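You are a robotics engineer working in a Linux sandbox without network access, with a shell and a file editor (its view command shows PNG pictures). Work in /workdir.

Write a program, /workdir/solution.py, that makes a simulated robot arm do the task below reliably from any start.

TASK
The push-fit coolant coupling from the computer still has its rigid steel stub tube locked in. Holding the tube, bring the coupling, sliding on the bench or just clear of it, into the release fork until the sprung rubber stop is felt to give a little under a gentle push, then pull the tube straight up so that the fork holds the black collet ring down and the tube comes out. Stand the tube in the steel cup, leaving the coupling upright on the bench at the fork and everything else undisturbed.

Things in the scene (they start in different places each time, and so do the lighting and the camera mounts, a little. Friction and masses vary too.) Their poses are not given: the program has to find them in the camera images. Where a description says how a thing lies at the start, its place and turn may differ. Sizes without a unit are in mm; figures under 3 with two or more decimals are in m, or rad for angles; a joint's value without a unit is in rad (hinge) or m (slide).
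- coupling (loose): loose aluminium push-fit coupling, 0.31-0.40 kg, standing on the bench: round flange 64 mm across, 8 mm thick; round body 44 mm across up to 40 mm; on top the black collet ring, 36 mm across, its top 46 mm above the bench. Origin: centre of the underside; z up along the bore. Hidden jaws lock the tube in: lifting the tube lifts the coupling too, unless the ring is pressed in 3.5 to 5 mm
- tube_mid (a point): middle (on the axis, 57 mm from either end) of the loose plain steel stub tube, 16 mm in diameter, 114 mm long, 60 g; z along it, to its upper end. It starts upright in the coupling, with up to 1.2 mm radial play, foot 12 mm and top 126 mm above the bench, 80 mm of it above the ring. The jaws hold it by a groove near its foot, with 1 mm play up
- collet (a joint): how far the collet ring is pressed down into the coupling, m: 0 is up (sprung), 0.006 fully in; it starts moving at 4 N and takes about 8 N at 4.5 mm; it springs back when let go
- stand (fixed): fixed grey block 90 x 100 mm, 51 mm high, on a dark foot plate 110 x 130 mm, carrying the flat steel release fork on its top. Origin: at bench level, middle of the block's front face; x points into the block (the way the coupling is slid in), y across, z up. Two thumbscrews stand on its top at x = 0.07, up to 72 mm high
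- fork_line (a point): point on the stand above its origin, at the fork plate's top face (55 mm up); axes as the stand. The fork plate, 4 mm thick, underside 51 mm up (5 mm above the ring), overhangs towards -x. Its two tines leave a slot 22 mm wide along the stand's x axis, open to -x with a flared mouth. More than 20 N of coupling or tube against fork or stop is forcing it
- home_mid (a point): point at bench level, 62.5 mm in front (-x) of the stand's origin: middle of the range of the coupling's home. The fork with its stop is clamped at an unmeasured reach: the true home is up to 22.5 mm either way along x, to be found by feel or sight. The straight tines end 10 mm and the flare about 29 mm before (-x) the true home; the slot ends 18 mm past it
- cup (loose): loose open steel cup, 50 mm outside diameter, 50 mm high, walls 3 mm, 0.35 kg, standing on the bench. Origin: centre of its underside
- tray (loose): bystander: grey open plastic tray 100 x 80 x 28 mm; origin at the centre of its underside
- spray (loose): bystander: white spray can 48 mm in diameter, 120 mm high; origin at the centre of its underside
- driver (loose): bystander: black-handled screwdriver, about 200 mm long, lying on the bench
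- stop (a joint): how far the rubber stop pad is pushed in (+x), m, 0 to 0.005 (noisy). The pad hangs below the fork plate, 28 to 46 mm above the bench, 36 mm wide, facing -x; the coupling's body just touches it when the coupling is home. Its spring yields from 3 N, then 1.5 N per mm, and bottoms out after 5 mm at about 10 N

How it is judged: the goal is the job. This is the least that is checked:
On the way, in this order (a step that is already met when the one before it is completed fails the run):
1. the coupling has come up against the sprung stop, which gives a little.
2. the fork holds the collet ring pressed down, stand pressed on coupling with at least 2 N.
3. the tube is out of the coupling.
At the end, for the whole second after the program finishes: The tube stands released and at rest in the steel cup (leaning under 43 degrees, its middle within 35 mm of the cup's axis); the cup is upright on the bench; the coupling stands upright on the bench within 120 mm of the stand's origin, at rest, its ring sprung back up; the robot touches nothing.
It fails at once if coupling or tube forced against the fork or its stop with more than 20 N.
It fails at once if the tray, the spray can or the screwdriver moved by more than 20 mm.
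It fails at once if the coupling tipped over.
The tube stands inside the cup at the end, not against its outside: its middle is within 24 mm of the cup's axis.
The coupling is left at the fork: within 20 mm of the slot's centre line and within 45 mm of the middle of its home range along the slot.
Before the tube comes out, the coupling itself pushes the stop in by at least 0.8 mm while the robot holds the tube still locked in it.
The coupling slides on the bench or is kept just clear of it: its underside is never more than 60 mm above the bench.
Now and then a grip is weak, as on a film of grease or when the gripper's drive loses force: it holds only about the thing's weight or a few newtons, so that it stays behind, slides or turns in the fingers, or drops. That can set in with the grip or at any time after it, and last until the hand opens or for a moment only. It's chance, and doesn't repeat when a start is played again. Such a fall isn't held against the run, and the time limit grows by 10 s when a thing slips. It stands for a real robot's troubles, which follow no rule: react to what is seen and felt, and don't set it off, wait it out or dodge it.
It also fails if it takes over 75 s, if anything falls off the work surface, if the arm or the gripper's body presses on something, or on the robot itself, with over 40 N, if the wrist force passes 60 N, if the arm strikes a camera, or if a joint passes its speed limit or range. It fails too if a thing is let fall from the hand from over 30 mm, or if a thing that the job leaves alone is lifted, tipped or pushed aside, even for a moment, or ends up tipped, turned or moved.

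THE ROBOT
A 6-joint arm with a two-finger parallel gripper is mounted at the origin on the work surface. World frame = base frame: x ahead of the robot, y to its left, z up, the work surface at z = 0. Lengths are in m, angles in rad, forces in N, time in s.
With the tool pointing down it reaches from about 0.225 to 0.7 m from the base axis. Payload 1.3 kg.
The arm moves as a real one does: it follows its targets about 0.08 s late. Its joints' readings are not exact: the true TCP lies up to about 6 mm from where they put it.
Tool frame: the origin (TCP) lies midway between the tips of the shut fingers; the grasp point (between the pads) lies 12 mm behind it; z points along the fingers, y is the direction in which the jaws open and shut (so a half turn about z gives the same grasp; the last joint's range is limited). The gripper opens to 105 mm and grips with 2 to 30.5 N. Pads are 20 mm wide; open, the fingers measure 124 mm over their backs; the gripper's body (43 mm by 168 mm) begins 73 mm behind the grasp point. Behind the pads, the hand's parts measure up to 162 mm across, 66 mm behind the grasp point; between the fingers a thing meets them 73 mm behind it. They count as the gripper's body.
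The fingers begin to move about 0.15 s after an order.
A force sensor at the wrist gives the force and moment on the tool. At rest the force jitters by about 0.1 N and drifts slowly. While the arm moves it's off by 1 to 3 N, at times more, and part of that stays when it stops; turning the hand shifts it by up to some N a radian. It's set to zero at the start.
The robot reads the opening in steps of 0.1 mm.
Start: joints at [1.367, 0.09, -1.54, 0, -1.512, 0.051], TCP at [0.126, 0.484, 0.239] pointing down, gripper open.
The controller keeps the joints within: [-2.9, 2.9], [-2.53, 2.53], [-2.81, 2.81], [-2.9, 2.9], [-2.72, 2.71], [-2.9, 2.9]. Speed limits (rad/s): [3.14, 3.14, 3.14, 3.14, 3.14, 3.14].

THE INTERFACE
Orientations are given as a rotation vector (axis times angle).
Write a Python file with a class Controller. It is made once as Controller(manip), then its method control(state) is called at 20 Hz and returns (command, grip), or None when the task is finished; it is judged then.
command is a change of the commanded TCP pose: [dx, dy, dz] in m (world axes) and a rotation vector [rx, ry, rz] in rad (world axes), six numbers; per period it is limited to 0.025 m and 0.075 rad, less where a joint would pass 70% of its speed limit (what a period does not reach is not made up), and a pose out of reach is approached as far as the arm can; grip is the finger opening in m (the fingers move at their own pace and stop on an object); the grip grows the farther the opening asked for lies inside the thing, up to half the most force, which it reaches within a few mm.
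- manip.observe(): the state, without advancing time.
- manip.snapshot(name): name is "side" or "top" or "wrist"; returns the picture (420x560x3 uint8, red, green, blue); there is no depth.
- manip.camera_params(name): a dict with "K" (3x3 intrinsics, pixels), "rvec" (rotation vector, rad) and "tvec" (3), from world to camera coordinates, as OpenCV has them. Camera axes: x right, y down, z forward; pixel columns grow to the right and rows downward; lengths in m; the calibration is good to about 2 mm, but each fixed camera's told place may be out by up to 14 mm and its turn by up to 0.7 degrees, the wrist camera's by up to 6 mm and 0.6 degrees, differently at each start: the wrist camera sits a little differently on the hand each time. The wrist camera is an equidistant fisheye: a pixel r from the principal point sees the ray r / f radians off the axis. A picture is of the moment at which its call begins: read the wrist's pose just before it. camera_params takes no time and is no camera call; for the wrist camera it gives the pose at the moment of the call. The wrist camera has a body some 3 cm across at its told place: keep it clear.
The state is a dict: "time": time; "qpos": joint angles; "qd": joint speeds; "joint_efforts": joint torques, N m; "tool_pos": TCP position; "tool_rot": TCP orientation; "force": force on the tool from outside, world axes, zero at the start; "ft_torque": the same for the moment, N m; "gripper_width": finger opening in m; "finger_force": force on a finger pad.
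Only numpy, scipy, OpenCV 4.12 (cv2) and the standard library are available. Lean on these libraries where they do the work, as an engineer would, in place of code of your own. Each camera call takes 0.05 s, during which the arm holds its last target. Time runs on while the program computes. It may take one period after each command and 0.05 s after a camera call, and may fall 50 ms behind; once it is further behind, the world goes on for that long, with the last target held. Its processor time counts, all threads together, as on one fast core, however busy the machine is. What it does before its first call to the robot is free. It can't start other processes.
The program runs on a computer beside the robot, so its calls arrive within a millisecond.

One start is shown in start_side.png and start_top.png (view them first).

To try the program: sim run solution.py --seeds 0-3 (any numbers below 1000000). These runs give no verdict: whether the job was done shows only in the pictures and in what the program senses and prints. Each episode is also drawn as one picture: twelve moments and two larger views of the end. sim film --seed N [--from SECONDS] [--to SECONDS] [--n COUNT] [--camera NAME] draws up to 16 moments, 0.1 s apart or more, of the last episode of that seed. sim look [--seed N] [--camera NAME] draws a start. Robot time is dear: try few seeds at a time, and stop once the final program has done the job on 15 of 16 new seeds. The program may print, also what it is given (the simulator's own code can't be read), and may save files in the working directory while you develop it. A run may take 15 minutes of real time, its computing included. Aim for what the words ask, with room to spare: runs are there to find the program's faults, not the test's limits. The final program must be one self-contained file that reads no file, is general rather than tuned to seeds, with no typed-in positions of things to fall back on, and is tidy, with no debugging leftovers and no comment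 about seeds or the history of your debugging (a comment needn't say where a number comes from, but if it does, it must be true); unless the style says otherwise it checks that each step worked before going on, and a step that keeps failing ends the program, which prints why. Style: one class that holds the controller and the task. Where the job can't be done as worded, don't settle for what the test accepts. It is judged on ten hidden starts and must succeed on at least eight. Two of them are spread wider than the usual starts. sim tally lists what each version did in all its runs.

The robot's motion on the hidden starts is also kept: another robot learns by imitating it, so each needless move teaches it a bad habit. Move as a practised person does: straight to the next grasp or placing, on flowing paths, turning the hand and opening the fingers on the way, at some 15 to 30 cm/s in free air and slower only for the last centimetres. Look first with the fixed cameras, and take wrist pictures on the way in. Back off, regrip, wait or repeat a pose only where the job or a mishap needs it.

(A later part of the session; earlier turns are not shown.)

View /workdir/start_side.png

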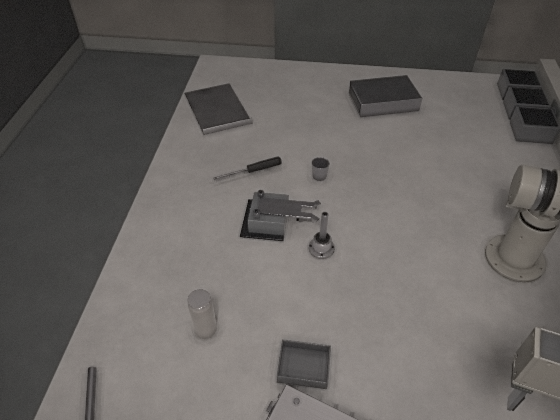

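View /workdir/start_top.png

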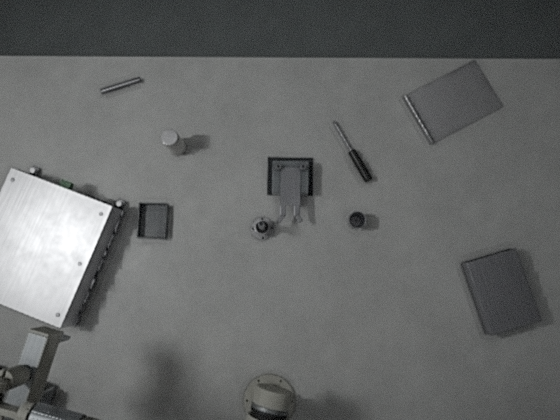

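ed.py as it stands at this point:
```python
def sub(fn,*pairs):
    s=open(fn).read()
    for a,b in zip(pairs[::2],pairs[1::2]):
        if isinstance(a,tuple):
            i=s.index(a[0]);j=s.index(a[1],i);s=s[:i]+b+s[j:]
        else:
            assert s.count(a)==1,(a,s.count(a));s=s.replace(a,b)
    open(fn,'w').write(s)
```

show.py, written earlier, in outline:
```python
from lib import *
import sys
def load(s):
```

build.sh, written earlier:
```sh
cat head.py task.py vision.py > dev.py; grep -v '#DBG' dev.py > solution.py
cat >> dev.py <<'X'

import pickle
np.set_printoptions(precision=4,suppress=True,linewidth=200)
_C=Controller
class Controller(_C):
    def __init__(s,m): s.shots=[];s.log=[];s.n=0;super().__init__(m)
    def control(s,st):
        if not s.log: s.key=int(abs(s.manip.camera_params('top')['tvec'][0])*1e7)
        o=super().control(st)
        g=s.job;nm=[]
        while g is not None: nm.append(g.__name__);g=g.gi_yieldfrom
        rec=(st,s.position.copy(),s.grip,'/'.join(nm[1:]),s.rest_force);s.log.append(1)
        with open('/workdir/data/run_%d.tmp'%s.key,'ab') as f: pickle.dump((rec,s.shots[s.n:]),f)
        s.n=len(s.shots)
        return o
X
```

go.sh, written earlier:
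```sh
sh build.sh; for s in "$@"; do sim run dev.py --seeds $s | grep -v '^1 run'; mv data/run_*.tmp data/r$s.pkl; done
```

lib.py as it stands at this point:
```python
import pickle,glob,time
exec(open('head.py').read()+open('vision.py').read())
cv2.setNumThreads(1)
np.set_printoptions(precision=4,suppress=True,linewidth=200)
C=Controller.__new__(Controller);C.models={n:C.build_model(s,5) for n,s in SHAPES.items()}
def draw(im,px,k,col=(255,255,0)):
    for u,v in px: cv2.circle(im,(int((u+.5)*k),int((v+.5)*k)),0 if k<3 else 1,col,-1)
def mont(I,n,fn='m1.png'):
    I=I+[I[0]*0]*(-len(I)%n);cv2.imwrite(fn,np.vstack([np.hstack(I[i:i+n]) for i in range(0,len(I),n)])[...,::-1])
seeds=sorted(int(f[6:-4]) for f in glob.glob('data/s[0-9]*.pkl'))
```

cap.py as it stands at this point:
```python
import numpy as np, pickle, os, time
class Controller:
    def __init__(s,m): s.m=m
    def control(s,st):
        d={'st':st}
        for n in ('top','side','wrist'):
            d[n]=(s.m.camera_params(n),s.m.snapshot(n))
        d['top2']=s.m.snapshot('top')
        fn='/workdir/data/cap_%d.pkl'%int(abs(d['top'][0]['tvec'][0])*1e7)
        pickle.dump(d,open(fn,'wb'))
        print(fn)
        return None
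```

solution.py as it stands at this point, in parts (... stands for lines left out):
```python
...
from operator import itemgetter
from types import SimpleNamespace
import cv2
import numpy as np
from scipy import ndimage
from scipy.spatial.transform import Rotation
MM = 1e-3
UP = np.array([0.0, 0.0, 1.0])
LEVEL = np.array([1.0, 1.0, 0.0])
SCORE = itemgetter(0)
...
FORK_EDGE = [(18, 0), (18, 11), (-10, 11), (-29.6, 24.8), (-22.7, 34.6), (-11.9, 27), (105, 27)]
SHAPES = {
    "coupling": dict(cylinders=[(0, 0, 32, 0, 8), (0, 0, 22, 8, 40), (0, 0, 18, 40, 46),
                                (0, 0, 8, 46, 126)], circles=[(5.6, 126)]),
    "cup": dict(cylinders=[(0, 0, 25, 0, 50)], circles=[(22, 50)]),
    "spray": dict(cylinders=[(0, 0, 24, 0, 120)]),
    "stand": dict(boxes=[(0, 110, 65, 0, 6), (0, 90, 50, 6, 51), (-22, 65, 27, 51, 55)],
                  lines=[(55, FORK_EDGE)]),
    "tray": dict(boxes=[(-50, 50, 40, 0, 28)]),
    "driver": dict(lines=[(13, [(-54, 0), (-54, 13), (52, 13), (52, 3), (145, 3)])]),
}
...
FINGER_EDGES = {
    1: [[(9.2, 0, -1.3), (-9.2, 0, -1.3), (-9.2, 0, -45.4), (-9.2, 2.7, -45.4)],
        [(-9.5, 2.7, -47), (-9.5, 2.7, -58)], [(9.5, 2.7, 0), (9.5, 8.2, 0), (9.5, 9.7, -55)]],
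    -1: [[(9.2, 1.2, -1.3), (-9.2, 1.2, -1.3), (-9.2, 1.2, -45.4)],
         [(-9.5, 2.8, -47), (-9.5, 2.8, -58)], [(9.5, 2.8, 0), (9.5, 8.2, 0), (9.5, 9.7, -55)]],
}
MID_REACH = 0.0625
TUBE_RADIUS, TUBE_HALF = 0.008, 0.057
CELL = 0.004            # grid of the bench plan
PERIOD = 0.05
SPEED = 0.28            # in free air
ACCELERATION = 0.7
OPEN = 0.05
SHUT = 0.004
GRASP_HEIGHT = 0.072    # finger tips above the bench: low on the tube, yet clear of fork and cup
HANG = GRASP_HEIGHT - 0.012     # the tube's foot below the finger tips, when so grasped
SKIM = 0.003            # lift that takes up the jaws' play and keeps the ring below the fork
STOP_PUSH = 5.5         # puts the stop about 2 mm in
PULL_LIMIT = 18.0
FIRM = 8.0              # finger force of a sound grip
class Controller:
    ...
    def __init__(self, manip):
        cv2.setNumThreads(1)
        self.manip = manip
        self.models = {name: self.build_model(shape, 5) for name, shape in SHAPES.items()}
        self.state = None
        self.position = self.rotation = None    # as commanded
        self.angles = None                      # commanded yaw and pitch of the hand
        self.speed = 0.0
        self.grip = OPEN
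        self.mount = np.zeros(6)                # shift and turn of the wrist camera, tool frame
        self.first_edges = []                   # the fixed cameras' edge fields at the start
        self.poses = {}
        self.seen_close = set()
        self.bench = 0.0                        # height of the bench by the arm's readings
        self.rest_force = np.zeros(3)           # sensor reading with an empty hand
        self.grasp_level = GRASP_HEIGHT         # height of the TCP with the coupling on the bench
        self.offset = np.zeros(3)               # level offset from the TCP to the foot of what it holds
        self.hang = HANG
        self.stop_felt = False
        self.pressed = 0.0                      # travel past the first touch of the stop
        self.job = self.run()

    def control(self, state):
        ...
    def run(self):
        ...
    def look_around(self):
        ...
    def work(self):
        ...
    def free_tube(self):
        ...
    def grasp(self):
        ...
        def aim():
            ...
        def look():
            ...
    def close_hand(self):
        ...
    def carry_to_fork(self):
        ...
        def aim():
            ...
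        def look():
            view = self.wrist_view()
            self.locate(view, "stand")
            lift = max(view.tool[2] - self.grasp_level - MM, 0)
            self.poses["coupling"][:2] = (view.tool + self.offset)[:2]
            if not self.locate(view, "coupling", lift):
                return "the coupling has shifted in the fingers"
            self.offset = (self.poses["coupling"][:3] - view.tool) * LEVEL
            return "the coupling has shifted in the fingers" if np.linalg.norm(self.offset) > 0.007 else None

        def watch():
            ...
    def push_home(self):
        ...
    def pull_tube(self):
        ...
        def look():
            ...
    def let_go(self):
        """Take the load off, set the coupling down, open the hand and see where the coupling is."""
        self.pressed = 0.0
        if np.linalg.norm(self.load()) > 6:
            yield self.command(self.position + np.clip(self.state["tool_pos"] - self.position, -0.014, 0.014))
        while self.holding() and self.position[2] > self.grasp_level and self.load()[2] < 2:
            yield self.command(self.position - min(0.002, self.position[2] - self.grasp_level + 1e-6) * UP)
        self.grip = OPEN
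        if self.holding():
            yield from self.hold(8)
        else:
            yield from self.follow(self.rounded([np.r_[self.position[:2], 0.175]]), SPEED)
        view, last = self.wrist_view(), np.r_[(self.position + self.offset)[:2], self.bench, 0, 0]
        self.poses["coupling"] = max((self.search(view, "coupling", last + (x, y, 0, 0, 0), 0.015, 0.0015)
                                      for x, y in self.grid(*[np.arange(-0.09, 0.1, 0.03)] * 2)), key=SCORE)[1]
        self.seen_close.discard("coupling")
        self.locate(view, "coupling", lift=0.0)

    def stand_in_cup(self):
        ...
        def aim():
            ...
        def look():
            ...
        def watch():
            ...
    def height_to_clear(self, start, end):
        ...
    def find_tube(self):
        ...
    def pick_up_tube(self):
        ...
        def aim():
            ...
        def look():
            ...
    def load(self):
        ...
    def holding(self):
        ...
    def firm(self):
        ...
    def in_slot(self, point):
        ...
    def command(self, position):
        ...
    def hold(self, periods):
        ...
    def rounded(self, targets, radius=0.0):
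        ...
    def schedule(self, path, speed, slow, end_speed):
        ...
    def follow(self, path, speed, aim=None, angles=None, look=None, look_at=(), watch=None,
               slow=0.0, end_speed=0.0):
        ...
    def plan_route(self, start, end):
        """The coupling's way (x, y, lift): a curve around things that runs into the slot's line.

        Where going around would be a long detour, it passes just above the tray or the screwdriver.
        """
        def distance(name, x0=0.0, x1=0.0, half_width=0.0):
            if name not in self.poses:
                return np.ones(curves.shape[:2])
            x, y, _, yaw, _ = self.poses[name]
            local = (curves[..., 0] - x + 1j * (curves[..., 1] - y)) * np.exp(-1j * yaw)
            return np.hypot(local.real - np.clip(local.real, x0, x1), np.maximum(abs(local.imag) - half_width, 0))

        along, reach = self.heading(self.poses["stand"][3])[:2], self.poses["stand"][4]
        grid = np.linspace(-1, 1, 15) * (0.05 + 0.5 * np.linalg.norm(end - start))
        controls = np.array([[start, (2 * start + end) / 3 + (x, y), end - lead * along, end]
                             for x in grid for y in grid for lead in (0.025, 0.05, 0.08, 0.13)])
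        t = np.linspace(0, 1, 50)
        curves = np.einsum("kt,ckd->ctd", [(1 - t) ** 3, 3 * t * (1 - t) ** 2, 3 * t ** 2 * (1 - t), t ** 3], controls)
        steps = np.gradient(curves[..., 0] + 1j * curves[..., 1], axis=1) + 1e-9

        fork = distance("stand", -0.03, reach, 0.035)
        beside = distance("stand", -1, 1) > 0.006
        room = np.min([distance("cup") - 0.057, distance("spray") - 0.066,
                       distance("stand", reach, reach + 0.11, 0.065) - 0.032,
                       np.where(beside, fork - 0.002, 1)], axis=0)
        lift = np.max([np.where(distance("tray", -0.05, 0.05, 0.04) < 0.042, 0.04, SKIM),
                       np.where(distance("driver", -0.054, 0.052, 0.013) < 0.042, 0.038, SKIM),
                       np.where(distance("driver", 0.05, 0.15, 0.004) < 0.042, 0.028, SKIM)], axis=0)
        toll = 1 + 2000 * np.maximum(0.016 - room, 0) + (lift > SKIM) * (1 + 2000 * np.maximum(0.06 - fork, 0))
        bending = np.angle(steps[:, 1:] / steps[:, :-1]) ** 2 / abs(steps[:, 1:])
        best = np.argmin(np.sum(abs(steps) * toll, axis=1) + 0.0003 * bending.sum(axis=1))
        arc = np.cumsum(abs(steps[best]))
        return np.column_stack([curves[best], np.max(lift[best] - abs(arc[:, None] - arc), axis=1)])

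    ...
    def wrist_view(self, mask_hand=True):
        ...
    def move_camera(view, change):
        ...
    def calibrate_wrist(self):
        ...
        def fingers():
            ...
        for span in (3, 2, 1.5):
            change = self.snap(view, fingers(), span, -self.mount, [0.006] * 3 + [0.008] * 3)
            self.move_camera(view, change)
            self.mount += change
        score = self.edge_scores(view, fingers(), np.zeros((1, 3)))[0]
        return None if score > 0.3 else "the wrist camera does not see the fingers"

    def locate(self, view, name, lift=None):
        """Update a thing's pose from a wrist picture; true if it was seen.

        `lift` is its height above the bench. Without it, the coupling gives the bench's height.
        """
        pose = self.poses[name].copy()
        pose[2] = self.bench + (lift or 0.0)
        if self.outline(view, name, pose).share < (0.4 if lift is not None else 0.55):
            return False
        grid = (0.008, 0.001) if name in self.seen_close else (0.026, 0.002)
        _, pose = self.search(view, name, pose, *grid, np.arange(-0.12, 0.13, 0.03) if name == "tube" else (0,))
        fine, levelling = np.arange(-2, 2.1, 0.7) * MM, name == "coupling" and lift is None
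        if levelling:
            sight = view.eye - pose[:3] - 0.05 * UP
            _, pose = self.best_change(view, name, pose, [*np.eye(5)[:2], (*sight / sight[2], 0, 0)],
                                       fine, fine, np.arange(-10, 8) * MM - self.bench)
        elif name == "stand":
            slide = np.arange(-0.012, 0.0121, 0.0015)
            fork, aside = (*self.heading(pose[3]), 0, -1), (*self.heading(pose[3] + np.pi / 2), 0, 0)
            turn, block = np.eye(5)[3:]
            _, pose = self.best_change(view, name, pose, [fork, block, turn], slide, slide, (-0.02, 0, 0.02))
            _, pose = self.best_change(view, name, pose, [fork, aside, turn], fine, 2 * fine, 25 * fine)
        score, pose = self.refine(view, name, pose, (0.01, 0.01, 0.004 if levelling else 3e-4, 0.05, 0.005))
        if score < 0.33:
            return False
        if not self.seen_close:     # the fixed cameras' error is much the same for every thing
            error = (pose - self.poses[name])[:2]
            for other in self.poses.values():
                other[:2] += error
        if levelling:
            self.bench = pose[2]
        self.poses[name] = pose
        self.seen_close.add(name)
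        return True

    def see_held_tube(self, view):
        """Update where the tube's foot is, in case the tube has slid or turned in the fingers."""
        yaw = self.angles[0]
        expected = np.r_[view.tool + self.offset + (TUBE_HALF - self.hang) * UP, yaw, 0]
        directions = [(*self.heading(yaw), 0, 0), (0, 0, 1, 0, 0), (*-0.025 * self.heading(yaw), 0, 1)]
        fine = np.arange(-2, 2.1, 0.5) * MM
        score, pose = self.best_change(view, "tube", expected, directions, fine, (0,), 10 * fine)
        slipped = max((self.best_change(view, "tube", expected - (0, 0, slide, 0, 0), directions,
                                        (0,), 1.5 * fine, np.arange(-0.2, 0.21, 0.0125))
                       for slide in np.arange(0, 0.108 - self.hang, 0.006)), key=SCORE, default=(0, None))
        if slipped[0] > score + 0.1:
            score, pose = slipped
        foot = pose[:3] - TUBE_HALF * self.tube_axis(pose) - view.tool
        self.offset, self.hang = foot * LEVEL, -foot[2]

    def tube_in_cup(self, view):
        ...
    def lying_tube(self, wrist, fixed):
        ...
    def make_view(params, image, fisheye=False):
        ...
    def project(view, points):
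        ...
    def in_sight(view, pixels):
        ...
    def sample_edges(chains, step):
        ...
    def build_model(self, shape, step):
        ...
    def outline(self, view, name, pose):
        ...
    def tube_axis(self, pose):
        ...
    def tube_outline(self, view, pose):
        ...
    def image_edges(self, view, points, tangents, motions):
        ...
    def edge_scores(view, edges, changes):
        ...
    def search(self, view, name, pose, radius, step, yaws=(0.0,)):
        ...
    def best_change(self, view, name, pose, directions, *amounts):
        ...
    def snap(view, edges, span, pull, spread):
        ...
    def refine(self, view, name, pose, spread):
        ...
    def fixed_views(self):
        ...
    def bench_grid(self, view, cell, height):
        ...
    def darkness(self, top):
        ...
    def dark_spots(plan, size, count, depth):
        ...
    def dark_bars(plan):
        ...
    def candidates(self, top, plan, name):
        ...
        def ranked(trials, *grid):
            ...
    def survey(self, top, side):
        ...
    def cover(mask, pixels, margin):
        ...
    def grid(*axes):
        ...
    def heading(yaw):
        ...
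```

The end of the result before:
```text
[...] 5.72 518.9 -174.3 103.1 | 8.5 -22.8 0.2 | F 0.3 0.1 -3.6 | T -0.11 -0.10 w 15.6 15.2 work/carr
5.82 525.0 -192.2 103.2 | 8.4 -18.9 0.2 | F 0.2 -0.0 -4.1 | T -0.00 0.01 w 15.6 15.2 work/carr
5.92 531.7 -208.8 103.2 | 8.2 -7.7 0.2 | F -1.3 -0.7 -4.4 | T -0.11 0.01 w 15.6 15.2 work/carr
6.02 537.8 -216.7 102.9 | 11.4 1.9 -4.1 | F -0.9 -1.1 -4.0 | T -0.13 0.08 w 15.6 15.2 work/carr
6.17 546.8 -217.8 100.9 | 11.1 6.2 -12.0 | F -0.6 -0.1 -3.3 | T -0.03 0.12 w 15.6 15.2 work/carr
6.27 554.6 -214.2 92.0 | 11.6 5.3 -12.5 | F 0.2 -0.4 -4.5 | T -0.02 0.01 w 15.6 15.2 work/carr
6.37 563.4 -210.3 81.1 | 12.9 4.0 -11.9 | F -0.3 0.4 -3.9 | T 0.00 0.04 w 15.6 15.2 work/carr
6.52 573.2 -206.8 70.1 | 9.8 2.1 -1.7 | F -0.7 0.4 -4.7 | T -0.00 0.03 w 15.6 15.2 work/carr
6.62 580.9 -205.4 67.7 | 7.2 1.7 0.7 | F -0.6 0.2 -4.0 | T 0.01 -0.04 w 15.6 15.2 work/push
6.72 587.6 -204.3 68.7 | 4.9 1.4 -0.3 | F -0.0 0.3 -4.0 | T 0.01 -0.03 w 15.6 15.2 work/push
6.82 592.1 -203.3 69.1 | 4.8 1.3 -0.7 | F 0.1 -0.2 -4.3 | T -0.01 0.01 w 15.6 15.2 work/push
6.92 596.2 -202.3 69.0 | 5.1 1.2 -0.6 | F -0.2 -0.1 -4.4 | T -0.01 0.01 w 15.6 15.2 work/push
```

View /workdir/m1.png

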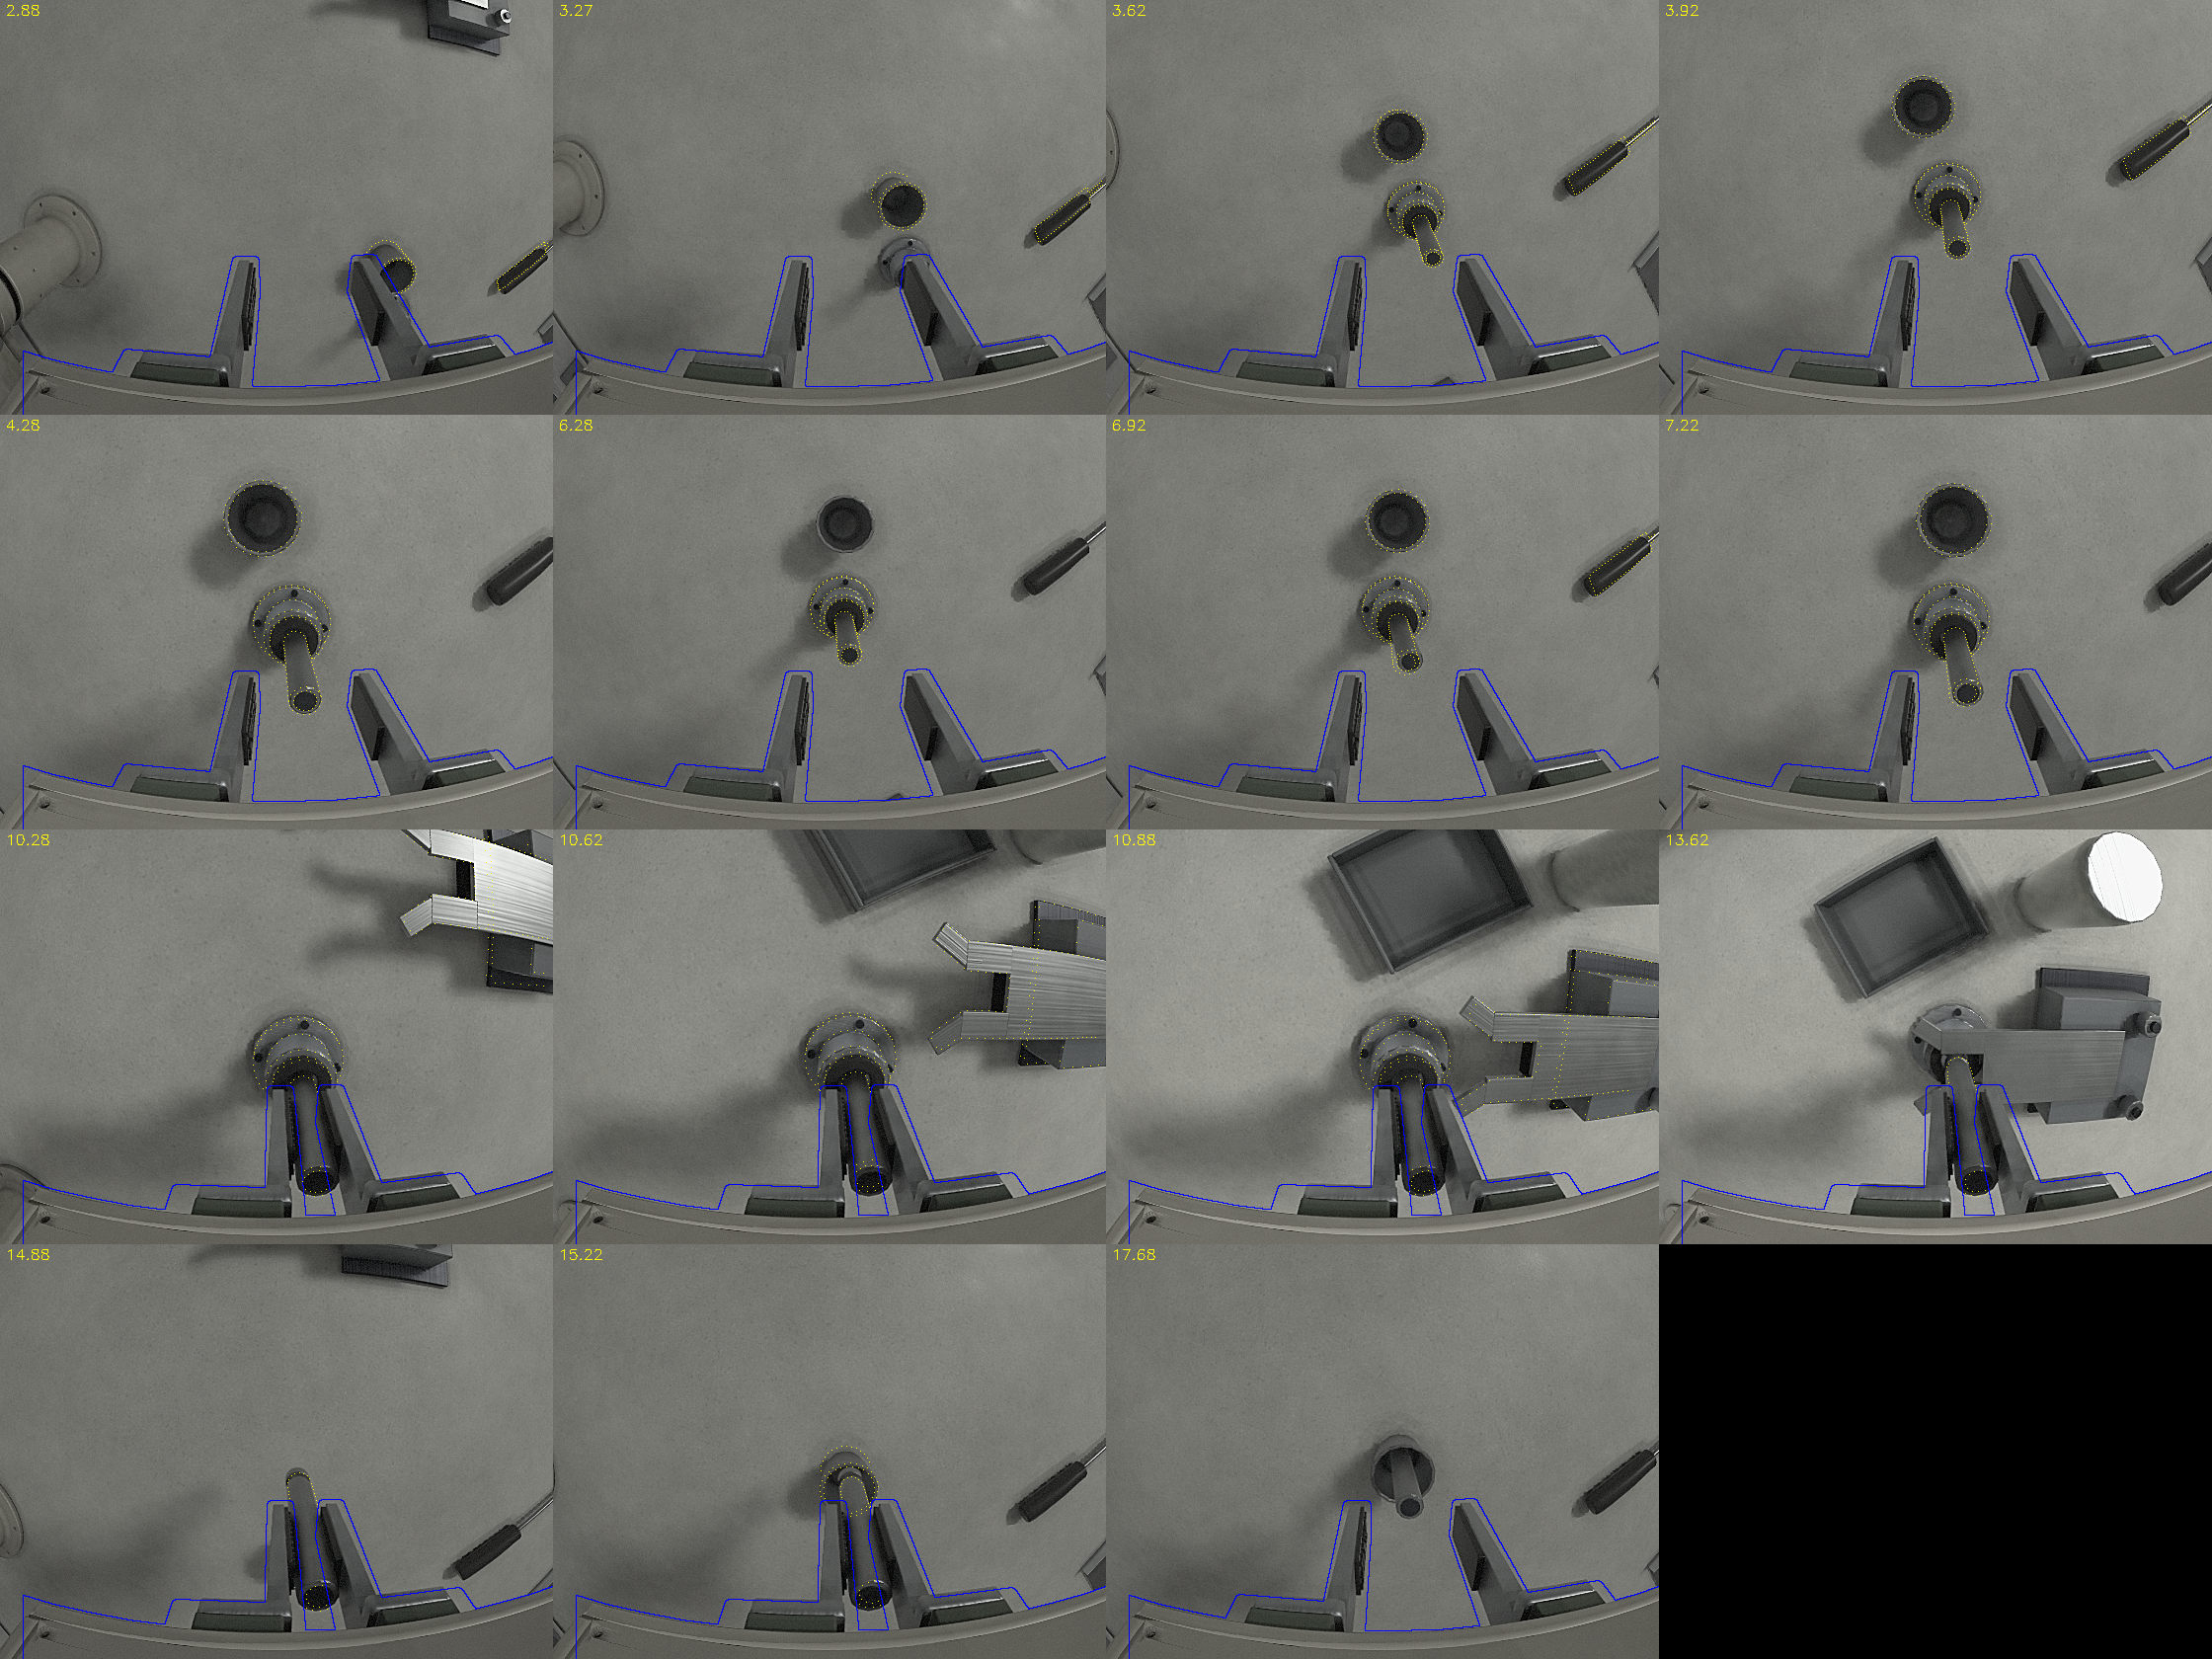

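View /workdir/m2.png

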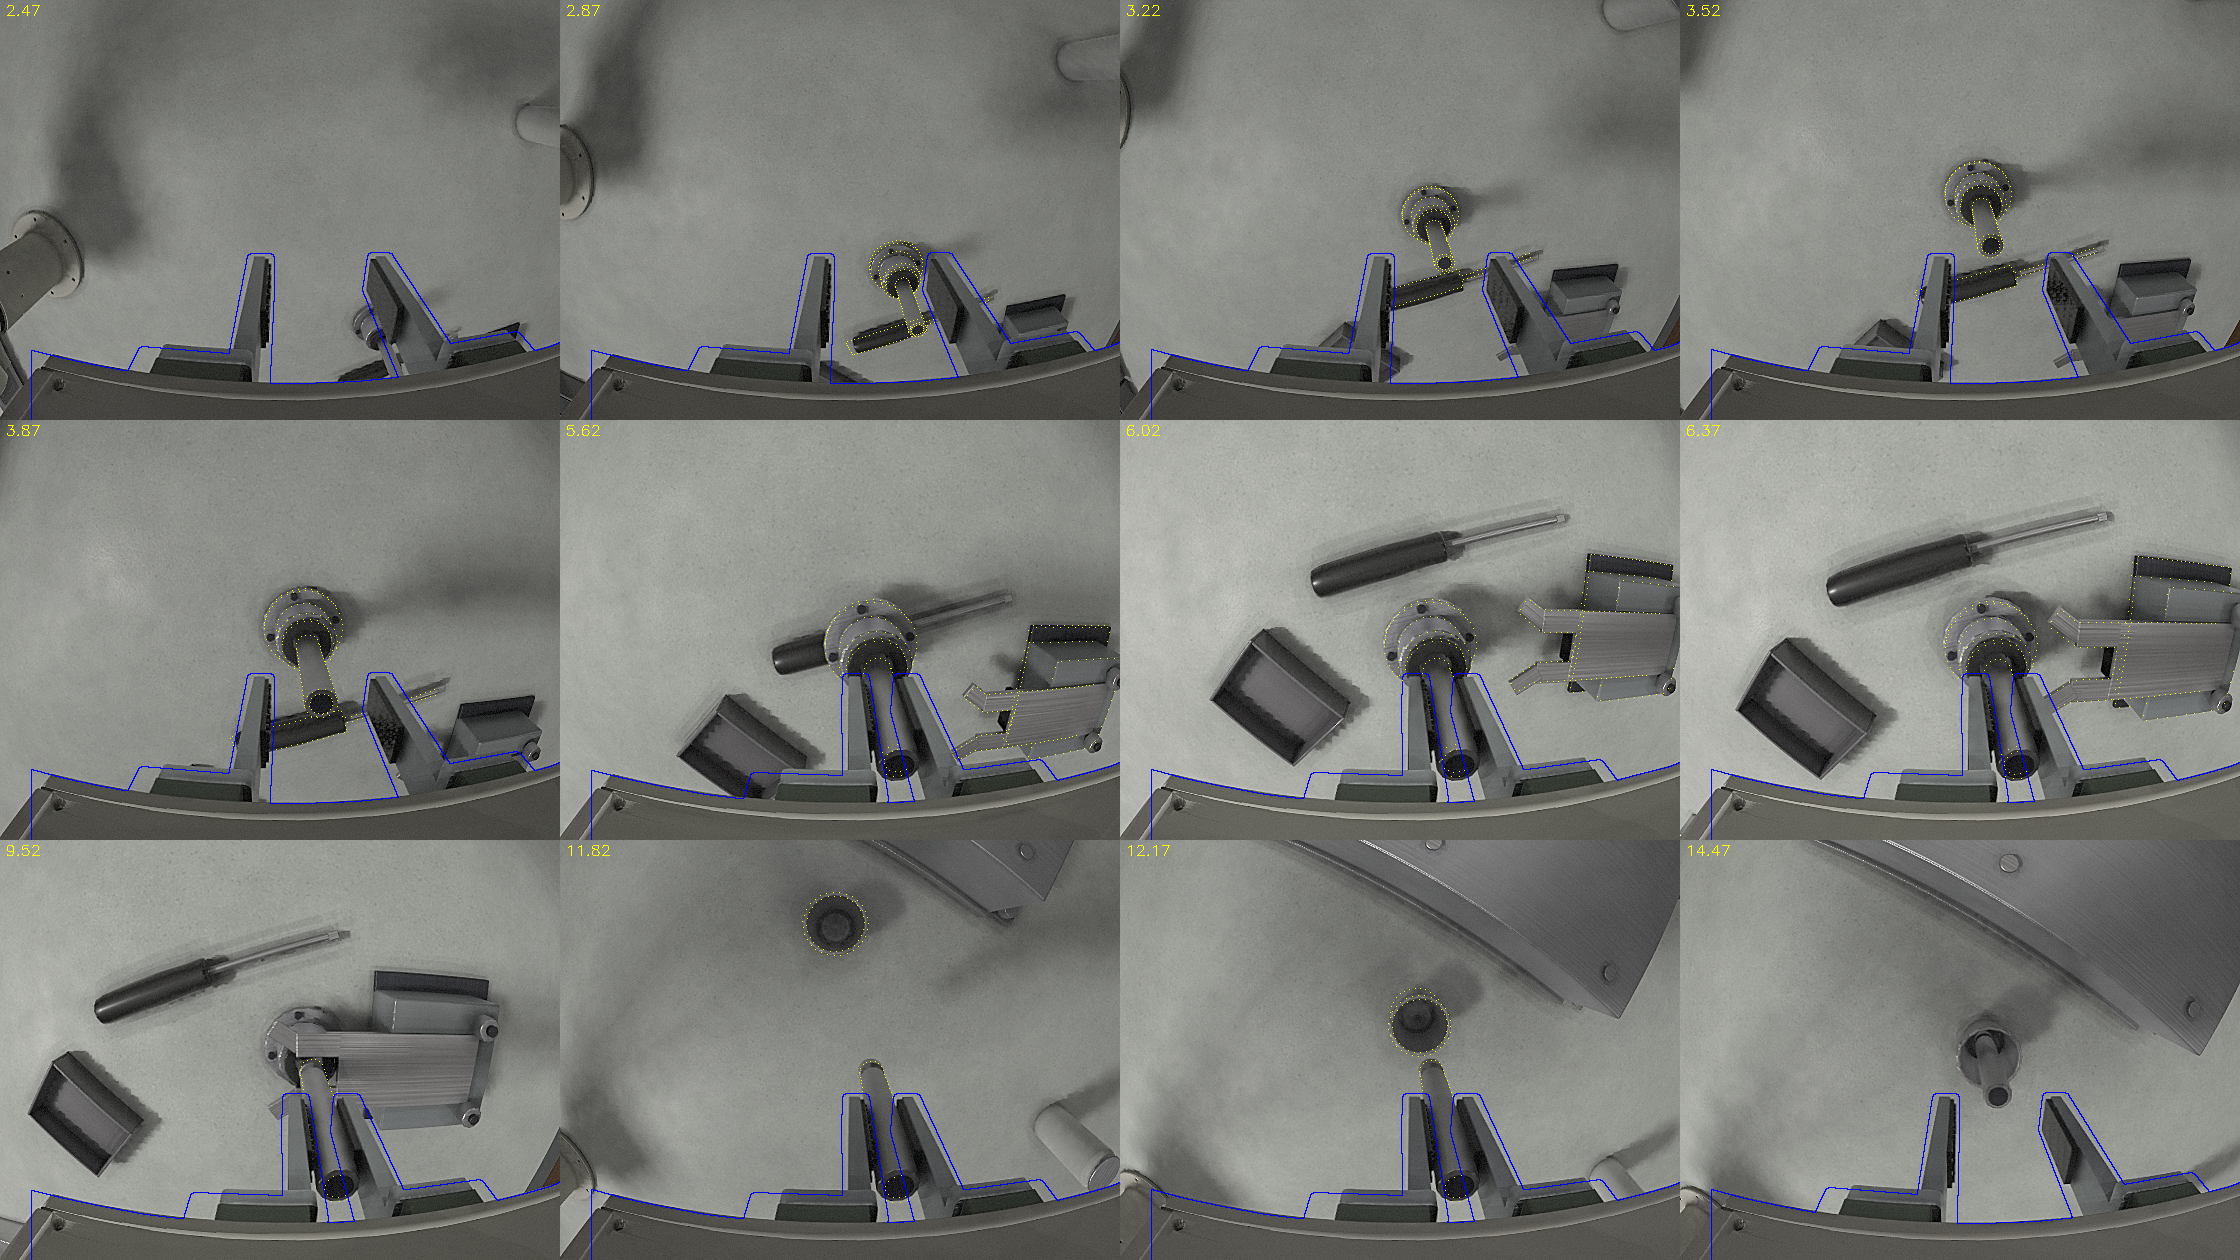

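```bash
cd /workdir; python3 - <<'E'
from ed import sub
sub('task.py',"""        self.grip = OPEN
        if self.holding():
            yield from self.hold(8)
        else:
""","""        around_tube, self.grip = self.holding(), OPEN
        if around_tube:
            yield from self.hold(7)
        else:
""",
"""            if not self.locate(view, "coupling", lift):
                return "the coupling has shifted in the fingers"
""","""            self.locate(view, "coupling", lift)
""",
'name == "coupling" and lift is None','name == "coupling" and self.grasp_level is None',
"`lift` is its height above the bench. Without it, the coupling gives the bench's height.","`lift` is its height above the bench. The coupling, while untouched, gives the bench's height.",
"def locate(self, view, name, lift=None)","def locate(self, view, name, lift=0.0)","self.bench + (lift or 0.0)","self.bench + lift","< (0.4 if lift is not None else 0.55)","< 0.5",', lift=0.0)\n\n    def stand',')\n\n    def stand',
"self.grasp_level = GRASP_HEIGHT         #","self.grasp_level = None                 #",
"slipped[0] > score + 0.1:","slipped[0] > score + 0.15:",
"        return np.column_stack([curves[best], np.max(lift[best] - abs(arc[:, None] - arc), axis=1)])",
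"""        lift = np.maximum(lift[best], np.interp(fork[best], (0.02, 0.04), (SKIM, 1.6 * SKIM)))
        return np.column_stack([curves[best], np.max(lift - abs(arc[:, None] - arc), axis=1)])""")
sub('build.sh',"        rec=(st,","""        if os.path.exists('/workdir/inject') and o is not None:
            ph,k,n,w=open('/workdir/inject').read().split()
            if ph in nm or s.k>=int(k): s.k+=1
            if int(k)<=s.k<int(k)+int(n): o=(o[0],float(w))
        rec=(st,""","s.n=0;","s.n=0;s.k=0;","import pickle\n","import pickle,os\n",
"    def control(s,st):","""    def fixed_views(s):
        v=super().fixed_views();s.fv=getattr(s,'fv',[])+[[SimpleNamespace(**vars(x)) for x in v]]
        if len(s.fv)>1: pickle.dump((s.fv,s.poses,s.bench),open('/workdir/data/fixed.pkl','wb'))
        return v
    def control(s,st):""")
E
echo "stand_in_cup 12 4 0.02" > inject; sh go.sh 3; cp data/fixed.pkl data/f3.pkl; python3 show.py 3
```

View /workdir/m1.png

```text
seed 3: stopped at 18.27 s: the program stopped with an error, or used up its computing time (18.27 s, 4.03 s of it while the program computed)
  peaks (forces smoothed over 0.04 s; joint_speed as a share of its limit): {'wrist_N': 11.08, 'joint_speed': 0.31}
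  printed:
    Traceback (most recent call last):
      File "/workdir/dev.py", line 952, in control
        o=super().control(st)
      File "/workdir/dev.py", line 89, in control
        return next(self.job, None)
      File "/workdir/dev.py", line 97, in run
        problem = self.look_around() or (yield from self.work())
                                         ^^^^^^^^^^^^^^^^^^^^^^
      File "/workdir/dev.py", line 125, in work
        place = yield from self.find_tube()
                ^^^^^^^^^^^^^^^^^^^^^^^^^^^
      File "/workdir/dev.py", line 345, in find_tube
        wrist, fixed = self.wrist_view(), self.fixed_views()
                                          ~~~~~~~~~~~~~~~~^^
      File "/workdir/dev.py", line 948, in fixed_views
        if len(s.fv)>1: pickle.dump((s.fv,s.poses,s.bench),open('/workdir/data/fixed.pkl','wb'))
                        ~~~~~~~~~~~^^^^^^^^^^^^^^^^^^^^^^^^^^^^^^^^^^^^^^^^^^^^^^^^^^^^^^^^^^^^^
    OSError: [Errno 27] File too large
    stand [0.66] tray [0.63, 0.42] cup [0.75, 0.53] coupling [0.63, 0.2] driver [0.77] spray [0.65, 0.35] mount [-1.2227 -1.5264  2.0301 -2.7176  0.9477  1.996 ] 0.9027639352852761
    push 6.3 depth 3.9 touch 0.8 line 0.0 side -0.7 [ 0.4444 -1.8086 -0.    ] 7.8
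    peak 11.4 rise 10.6 [-0.613  -0.2109 -2.7402] 8.35
    held 0.77 0.73 [-0.0139 -0.6248 -0.75    0.     25.    ]
    Mishap: the tube dropped from the fingers.
    in cup 0.37
    lying [(0.73, array([ 0.4695,  0.2329, -1.0677])), (0.72, array([0.4709, 0.2338, 2.0727])), (0.72, array([0.4723, 0.2333, 2.0832])), (0.72, array([0.472 , 0.2348, 2.0736])), (0.72, array([0.473 , 0.234 , 2.0804]))]
    in cup 0.38
    lying [(0.75, array([ 0.4763,  0.2361, -1.0541])), (0.74, array([ 0.4696,  0.2326, -1.0614])), (0.73, array([ 0.472 ,  0.2339, -1.0695])), (0.73, array([0.4717, 0.2342, 2.0819])), (0.72, array([0.4716, 0.233 , 2.0826]))]
    in cup 0.41
    lying [(0.73, array([0.4719, 0.2338, 2.0809])), (0.73, array([ 0.4696,  0.2326, -1.0618])), (0.72, array([ 0.4721,  0.2324, -1.0619])), (0.72, array([0.4716, 0.233 , 2.0816])), (0.71, array([0.472 , 0.2328, 2.0718]))]
    in cup 0.44
    lying [(0.73, array([ 0.4696,  0.2326, -1.0612])), (0.72, array([0.4716, 0.233 , 2.0802])), (0.72, array([0.4693, 0.2327, 2.0804])), (0.72, array([0.4729, 0.2338, 2.0762])), (0.72, array([0.472 , 0.2328, 2.0718]))]
    Mishap: todo.
    in cup 0.36
    lying [(0.72, array([0.4691, 0.2327, 2.0823])), (0.72, array([0.4699, 0.2326, 2.0696])), (0.71, array([ 0.4687,  0.2313, -1.0596])), (0.71, array([ 0.47  ,  0.2319, -1.0734])), (0.71, array([0.4718, 0.2343, 2.0763]))]
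seed 3 drawn, picture: /workdir/pics/film_29_3.png
2.55 [392.2 121.  212.7] stan 0.60 [574.   60.7  -0.  -20.9  79.2] spra 0.64 [618.7 289.6  -0. ]
2.95 [449.5  42.3 206.4] stan 0.54 [576.5  59.4  -0.1  -9.2  75.8] tray 0.63 [ 509.4 -264.    -0. ]
3.30 [501.6 -27.6 199.1] coup 0.70 [532.3 -56.6  -3.2] stan 0.64 [579.1  58.5  -3.3  -7.6  78.4] tray 0.82 [ 509.5 -268.6   -3.2] driv 0.76 [ 636.3 -273.1   -3.2]
3.60 [528.8 -55.4 159.4] coup 0.68 [532.7 -57.5  -6.2] stan 0.61 [578.6  59.   -6.1  -8.9  80.8] driv 0.65 [ 638.2 -276.    -6.2]
3.95 [532.7 -57.2 111.4] coup 0.67 [532.7 -56.9  -4.2] stan 0.62 [578.4  59.   -4.2 -11.3  77.8]
5.00 [528.8 -52.7  69.2] stan 0.64 [577.2  59.1  -4.2 -11.   81.3] coup 0.57 [529.3 -53.6  -3.6]
5.35 [514.3   4.5  70.7] stan 0.59 [578.8  58.9  -4.2 -11.3  79.9] coup 0.56 [514.8   2.7  -2.1]
5.60 [520.4  44.5  71.3] stan 0.61 [579.   58.7  -4.2 -11.1  79.8] coup 0.53 [520.9  42.7  -1.5]
8.70 [578.6  60.2 107.7] tube 0.77 [579.1  58.9 104.7]
10.70 [479.3 230.2 220.2] 
11.91 [479.6 230.2 220.6] 
13.02 [479.6 230.1 220.6] 
14.17 [479.6 230.1 220.6] 
15.93 [468.9 182.7 140.6] tube 0.71 [468.2 240.5   3.8]
16.98 [468.2 182.4 220.1]
```

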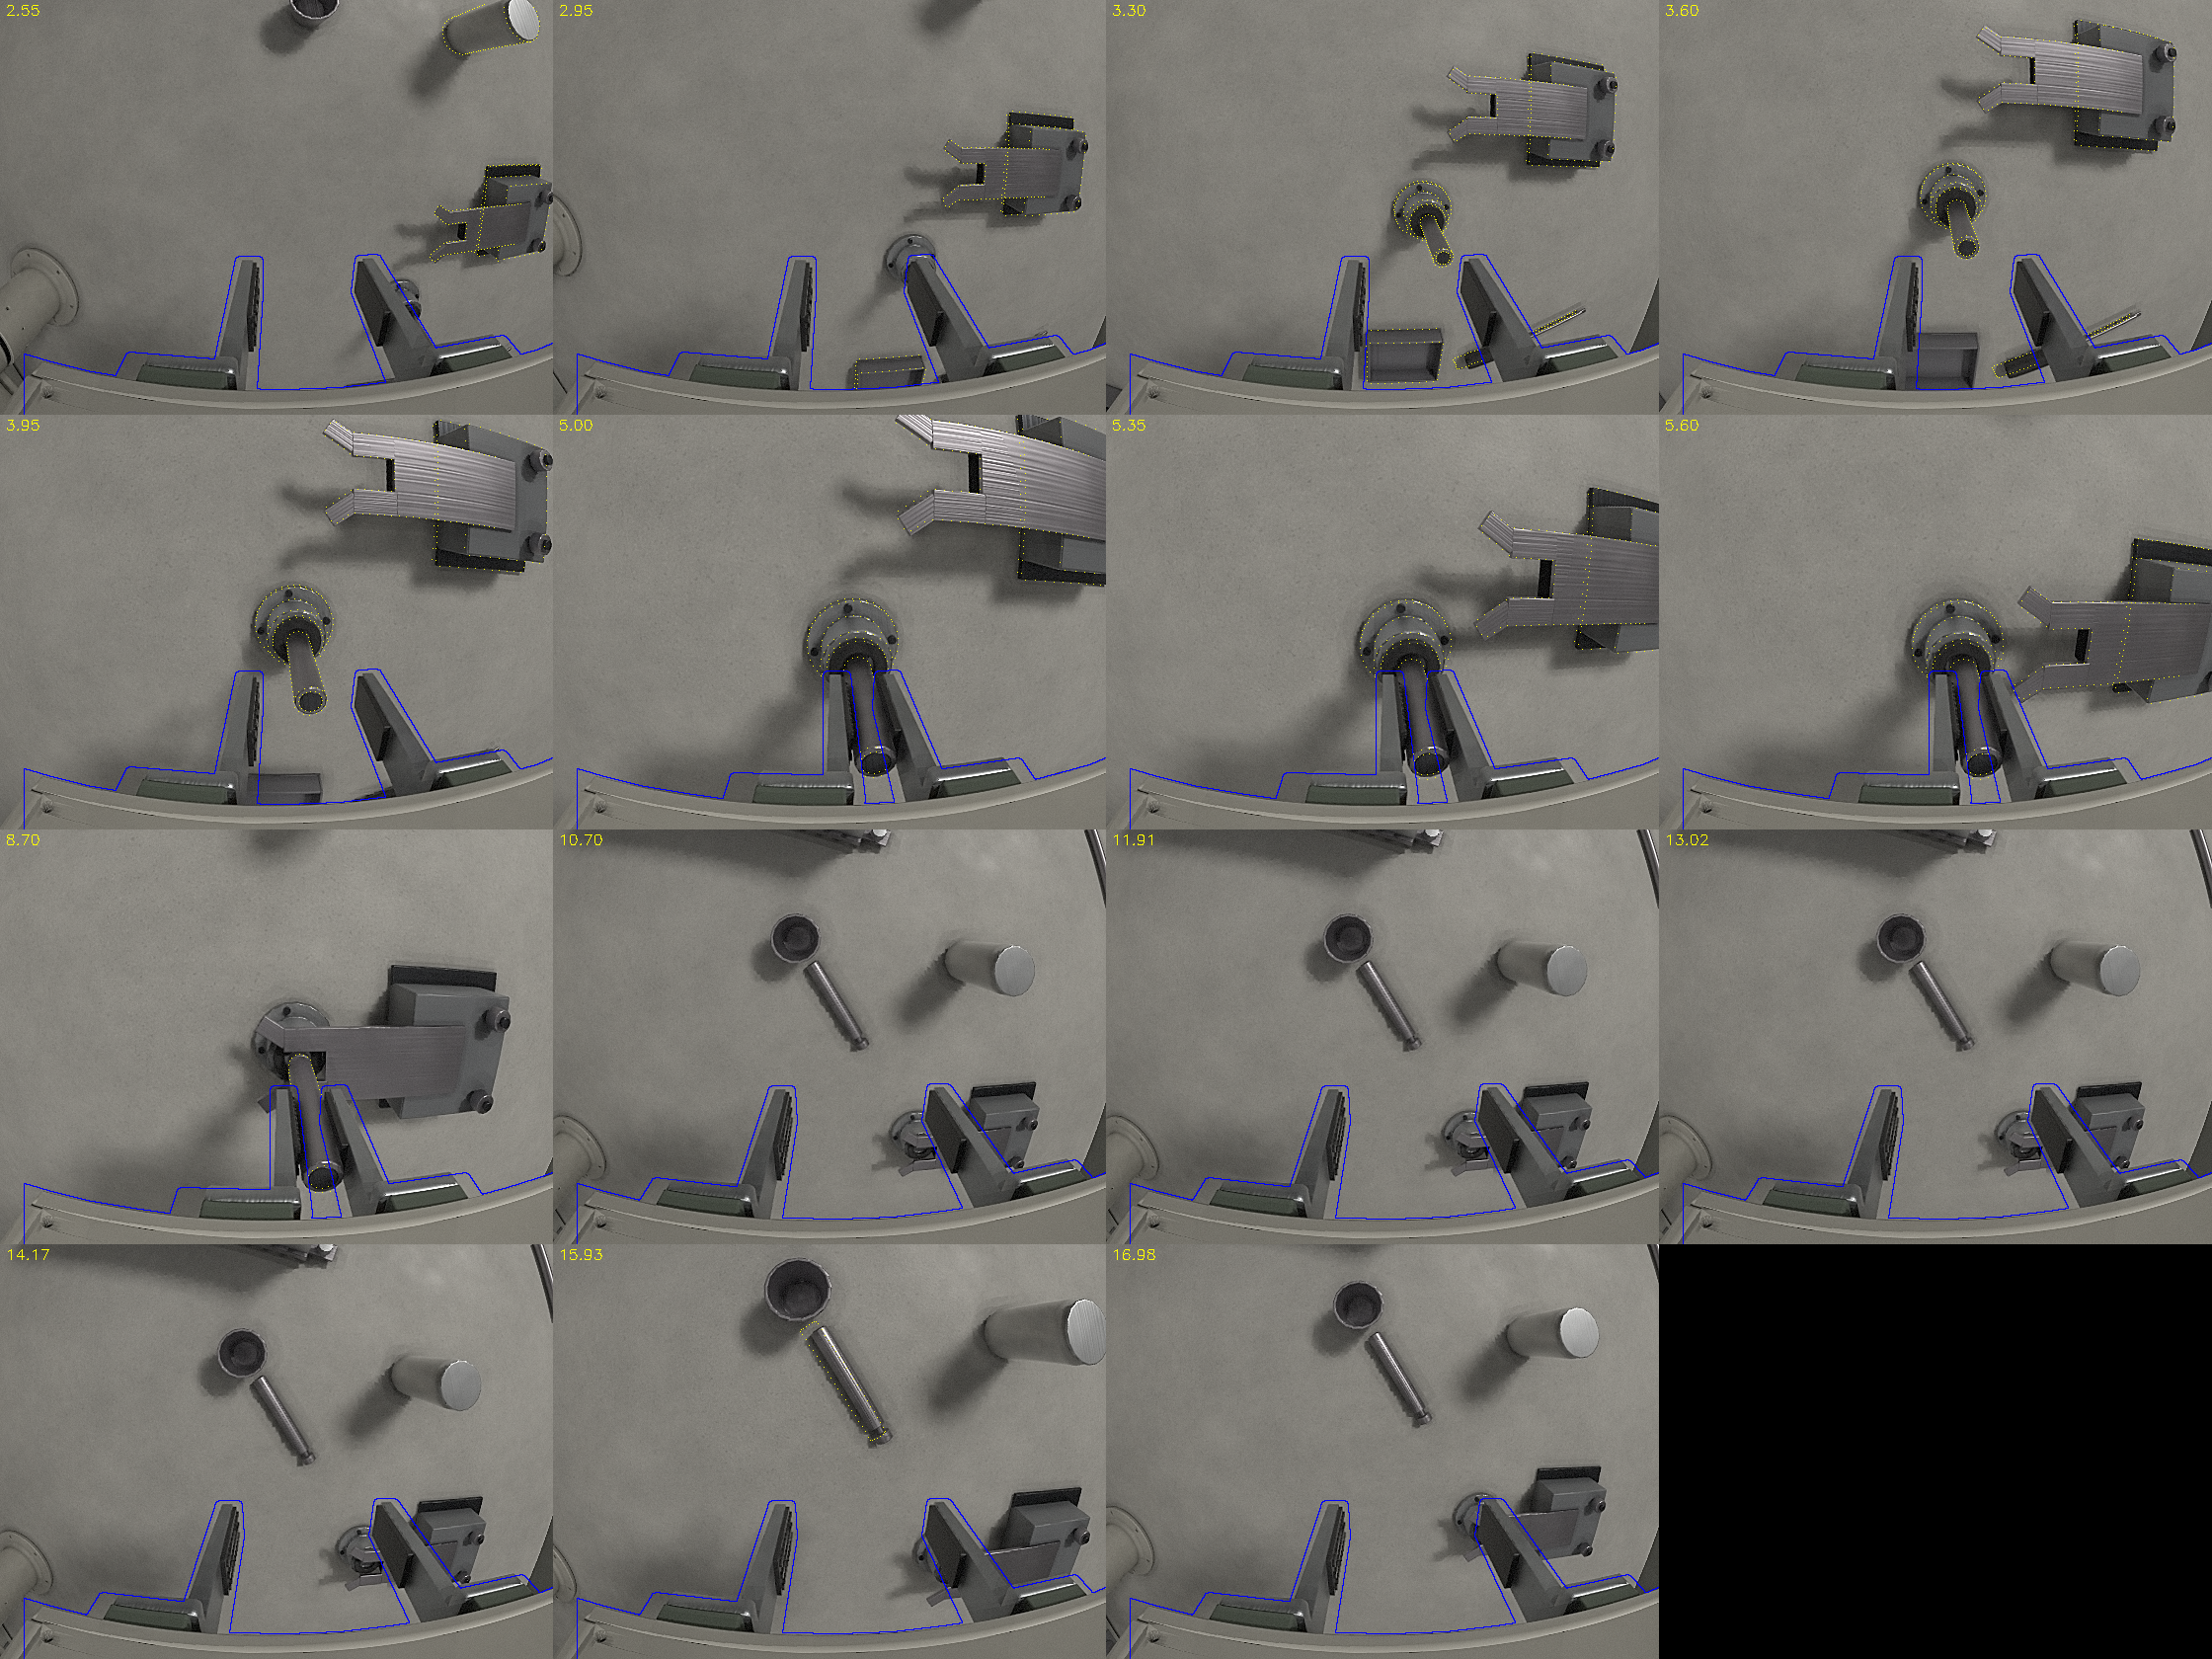

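```bash
cd /workdir; cat > t5.py <<'E'
from show import *
L,S=load(3);I=[]
for h in S[-3:]:
    v=view(h);p=np.array([.4725,.236,.0038,2.08,np.pi/2]);a=np.arange(-80,80.1,.5)*MM;b=np.arange(-20,20.1,.5)*MM
    g=C.grid(a,b);px=C.project(v,p[:3]+np.outer(g[:,0],C.heading(p[3]))+np.outer(g[:,1],C.heading(p[3]+np.pi/2))).reshape(len(b),len(a),2).astype('f4')
    st=cv2.remap(v.log,px,None,cv2.INTER_CUBIC);im=cv2.resize(cv2.convertScaleAbs(np.exp(st)*1.4),None,fx=4,fy=4)
    e=abs(np.gradient(st.mean(2),axis=1))[20:-20].mean(0)
    cv2.polylines(im,[np.int32(np.c_[np.arange(len(a))*4+2,320-e*1500])],False,(255,255,0));I.append(im)
mont(I,1)
E
python3 t5.py
```

View /workdir/m1.png

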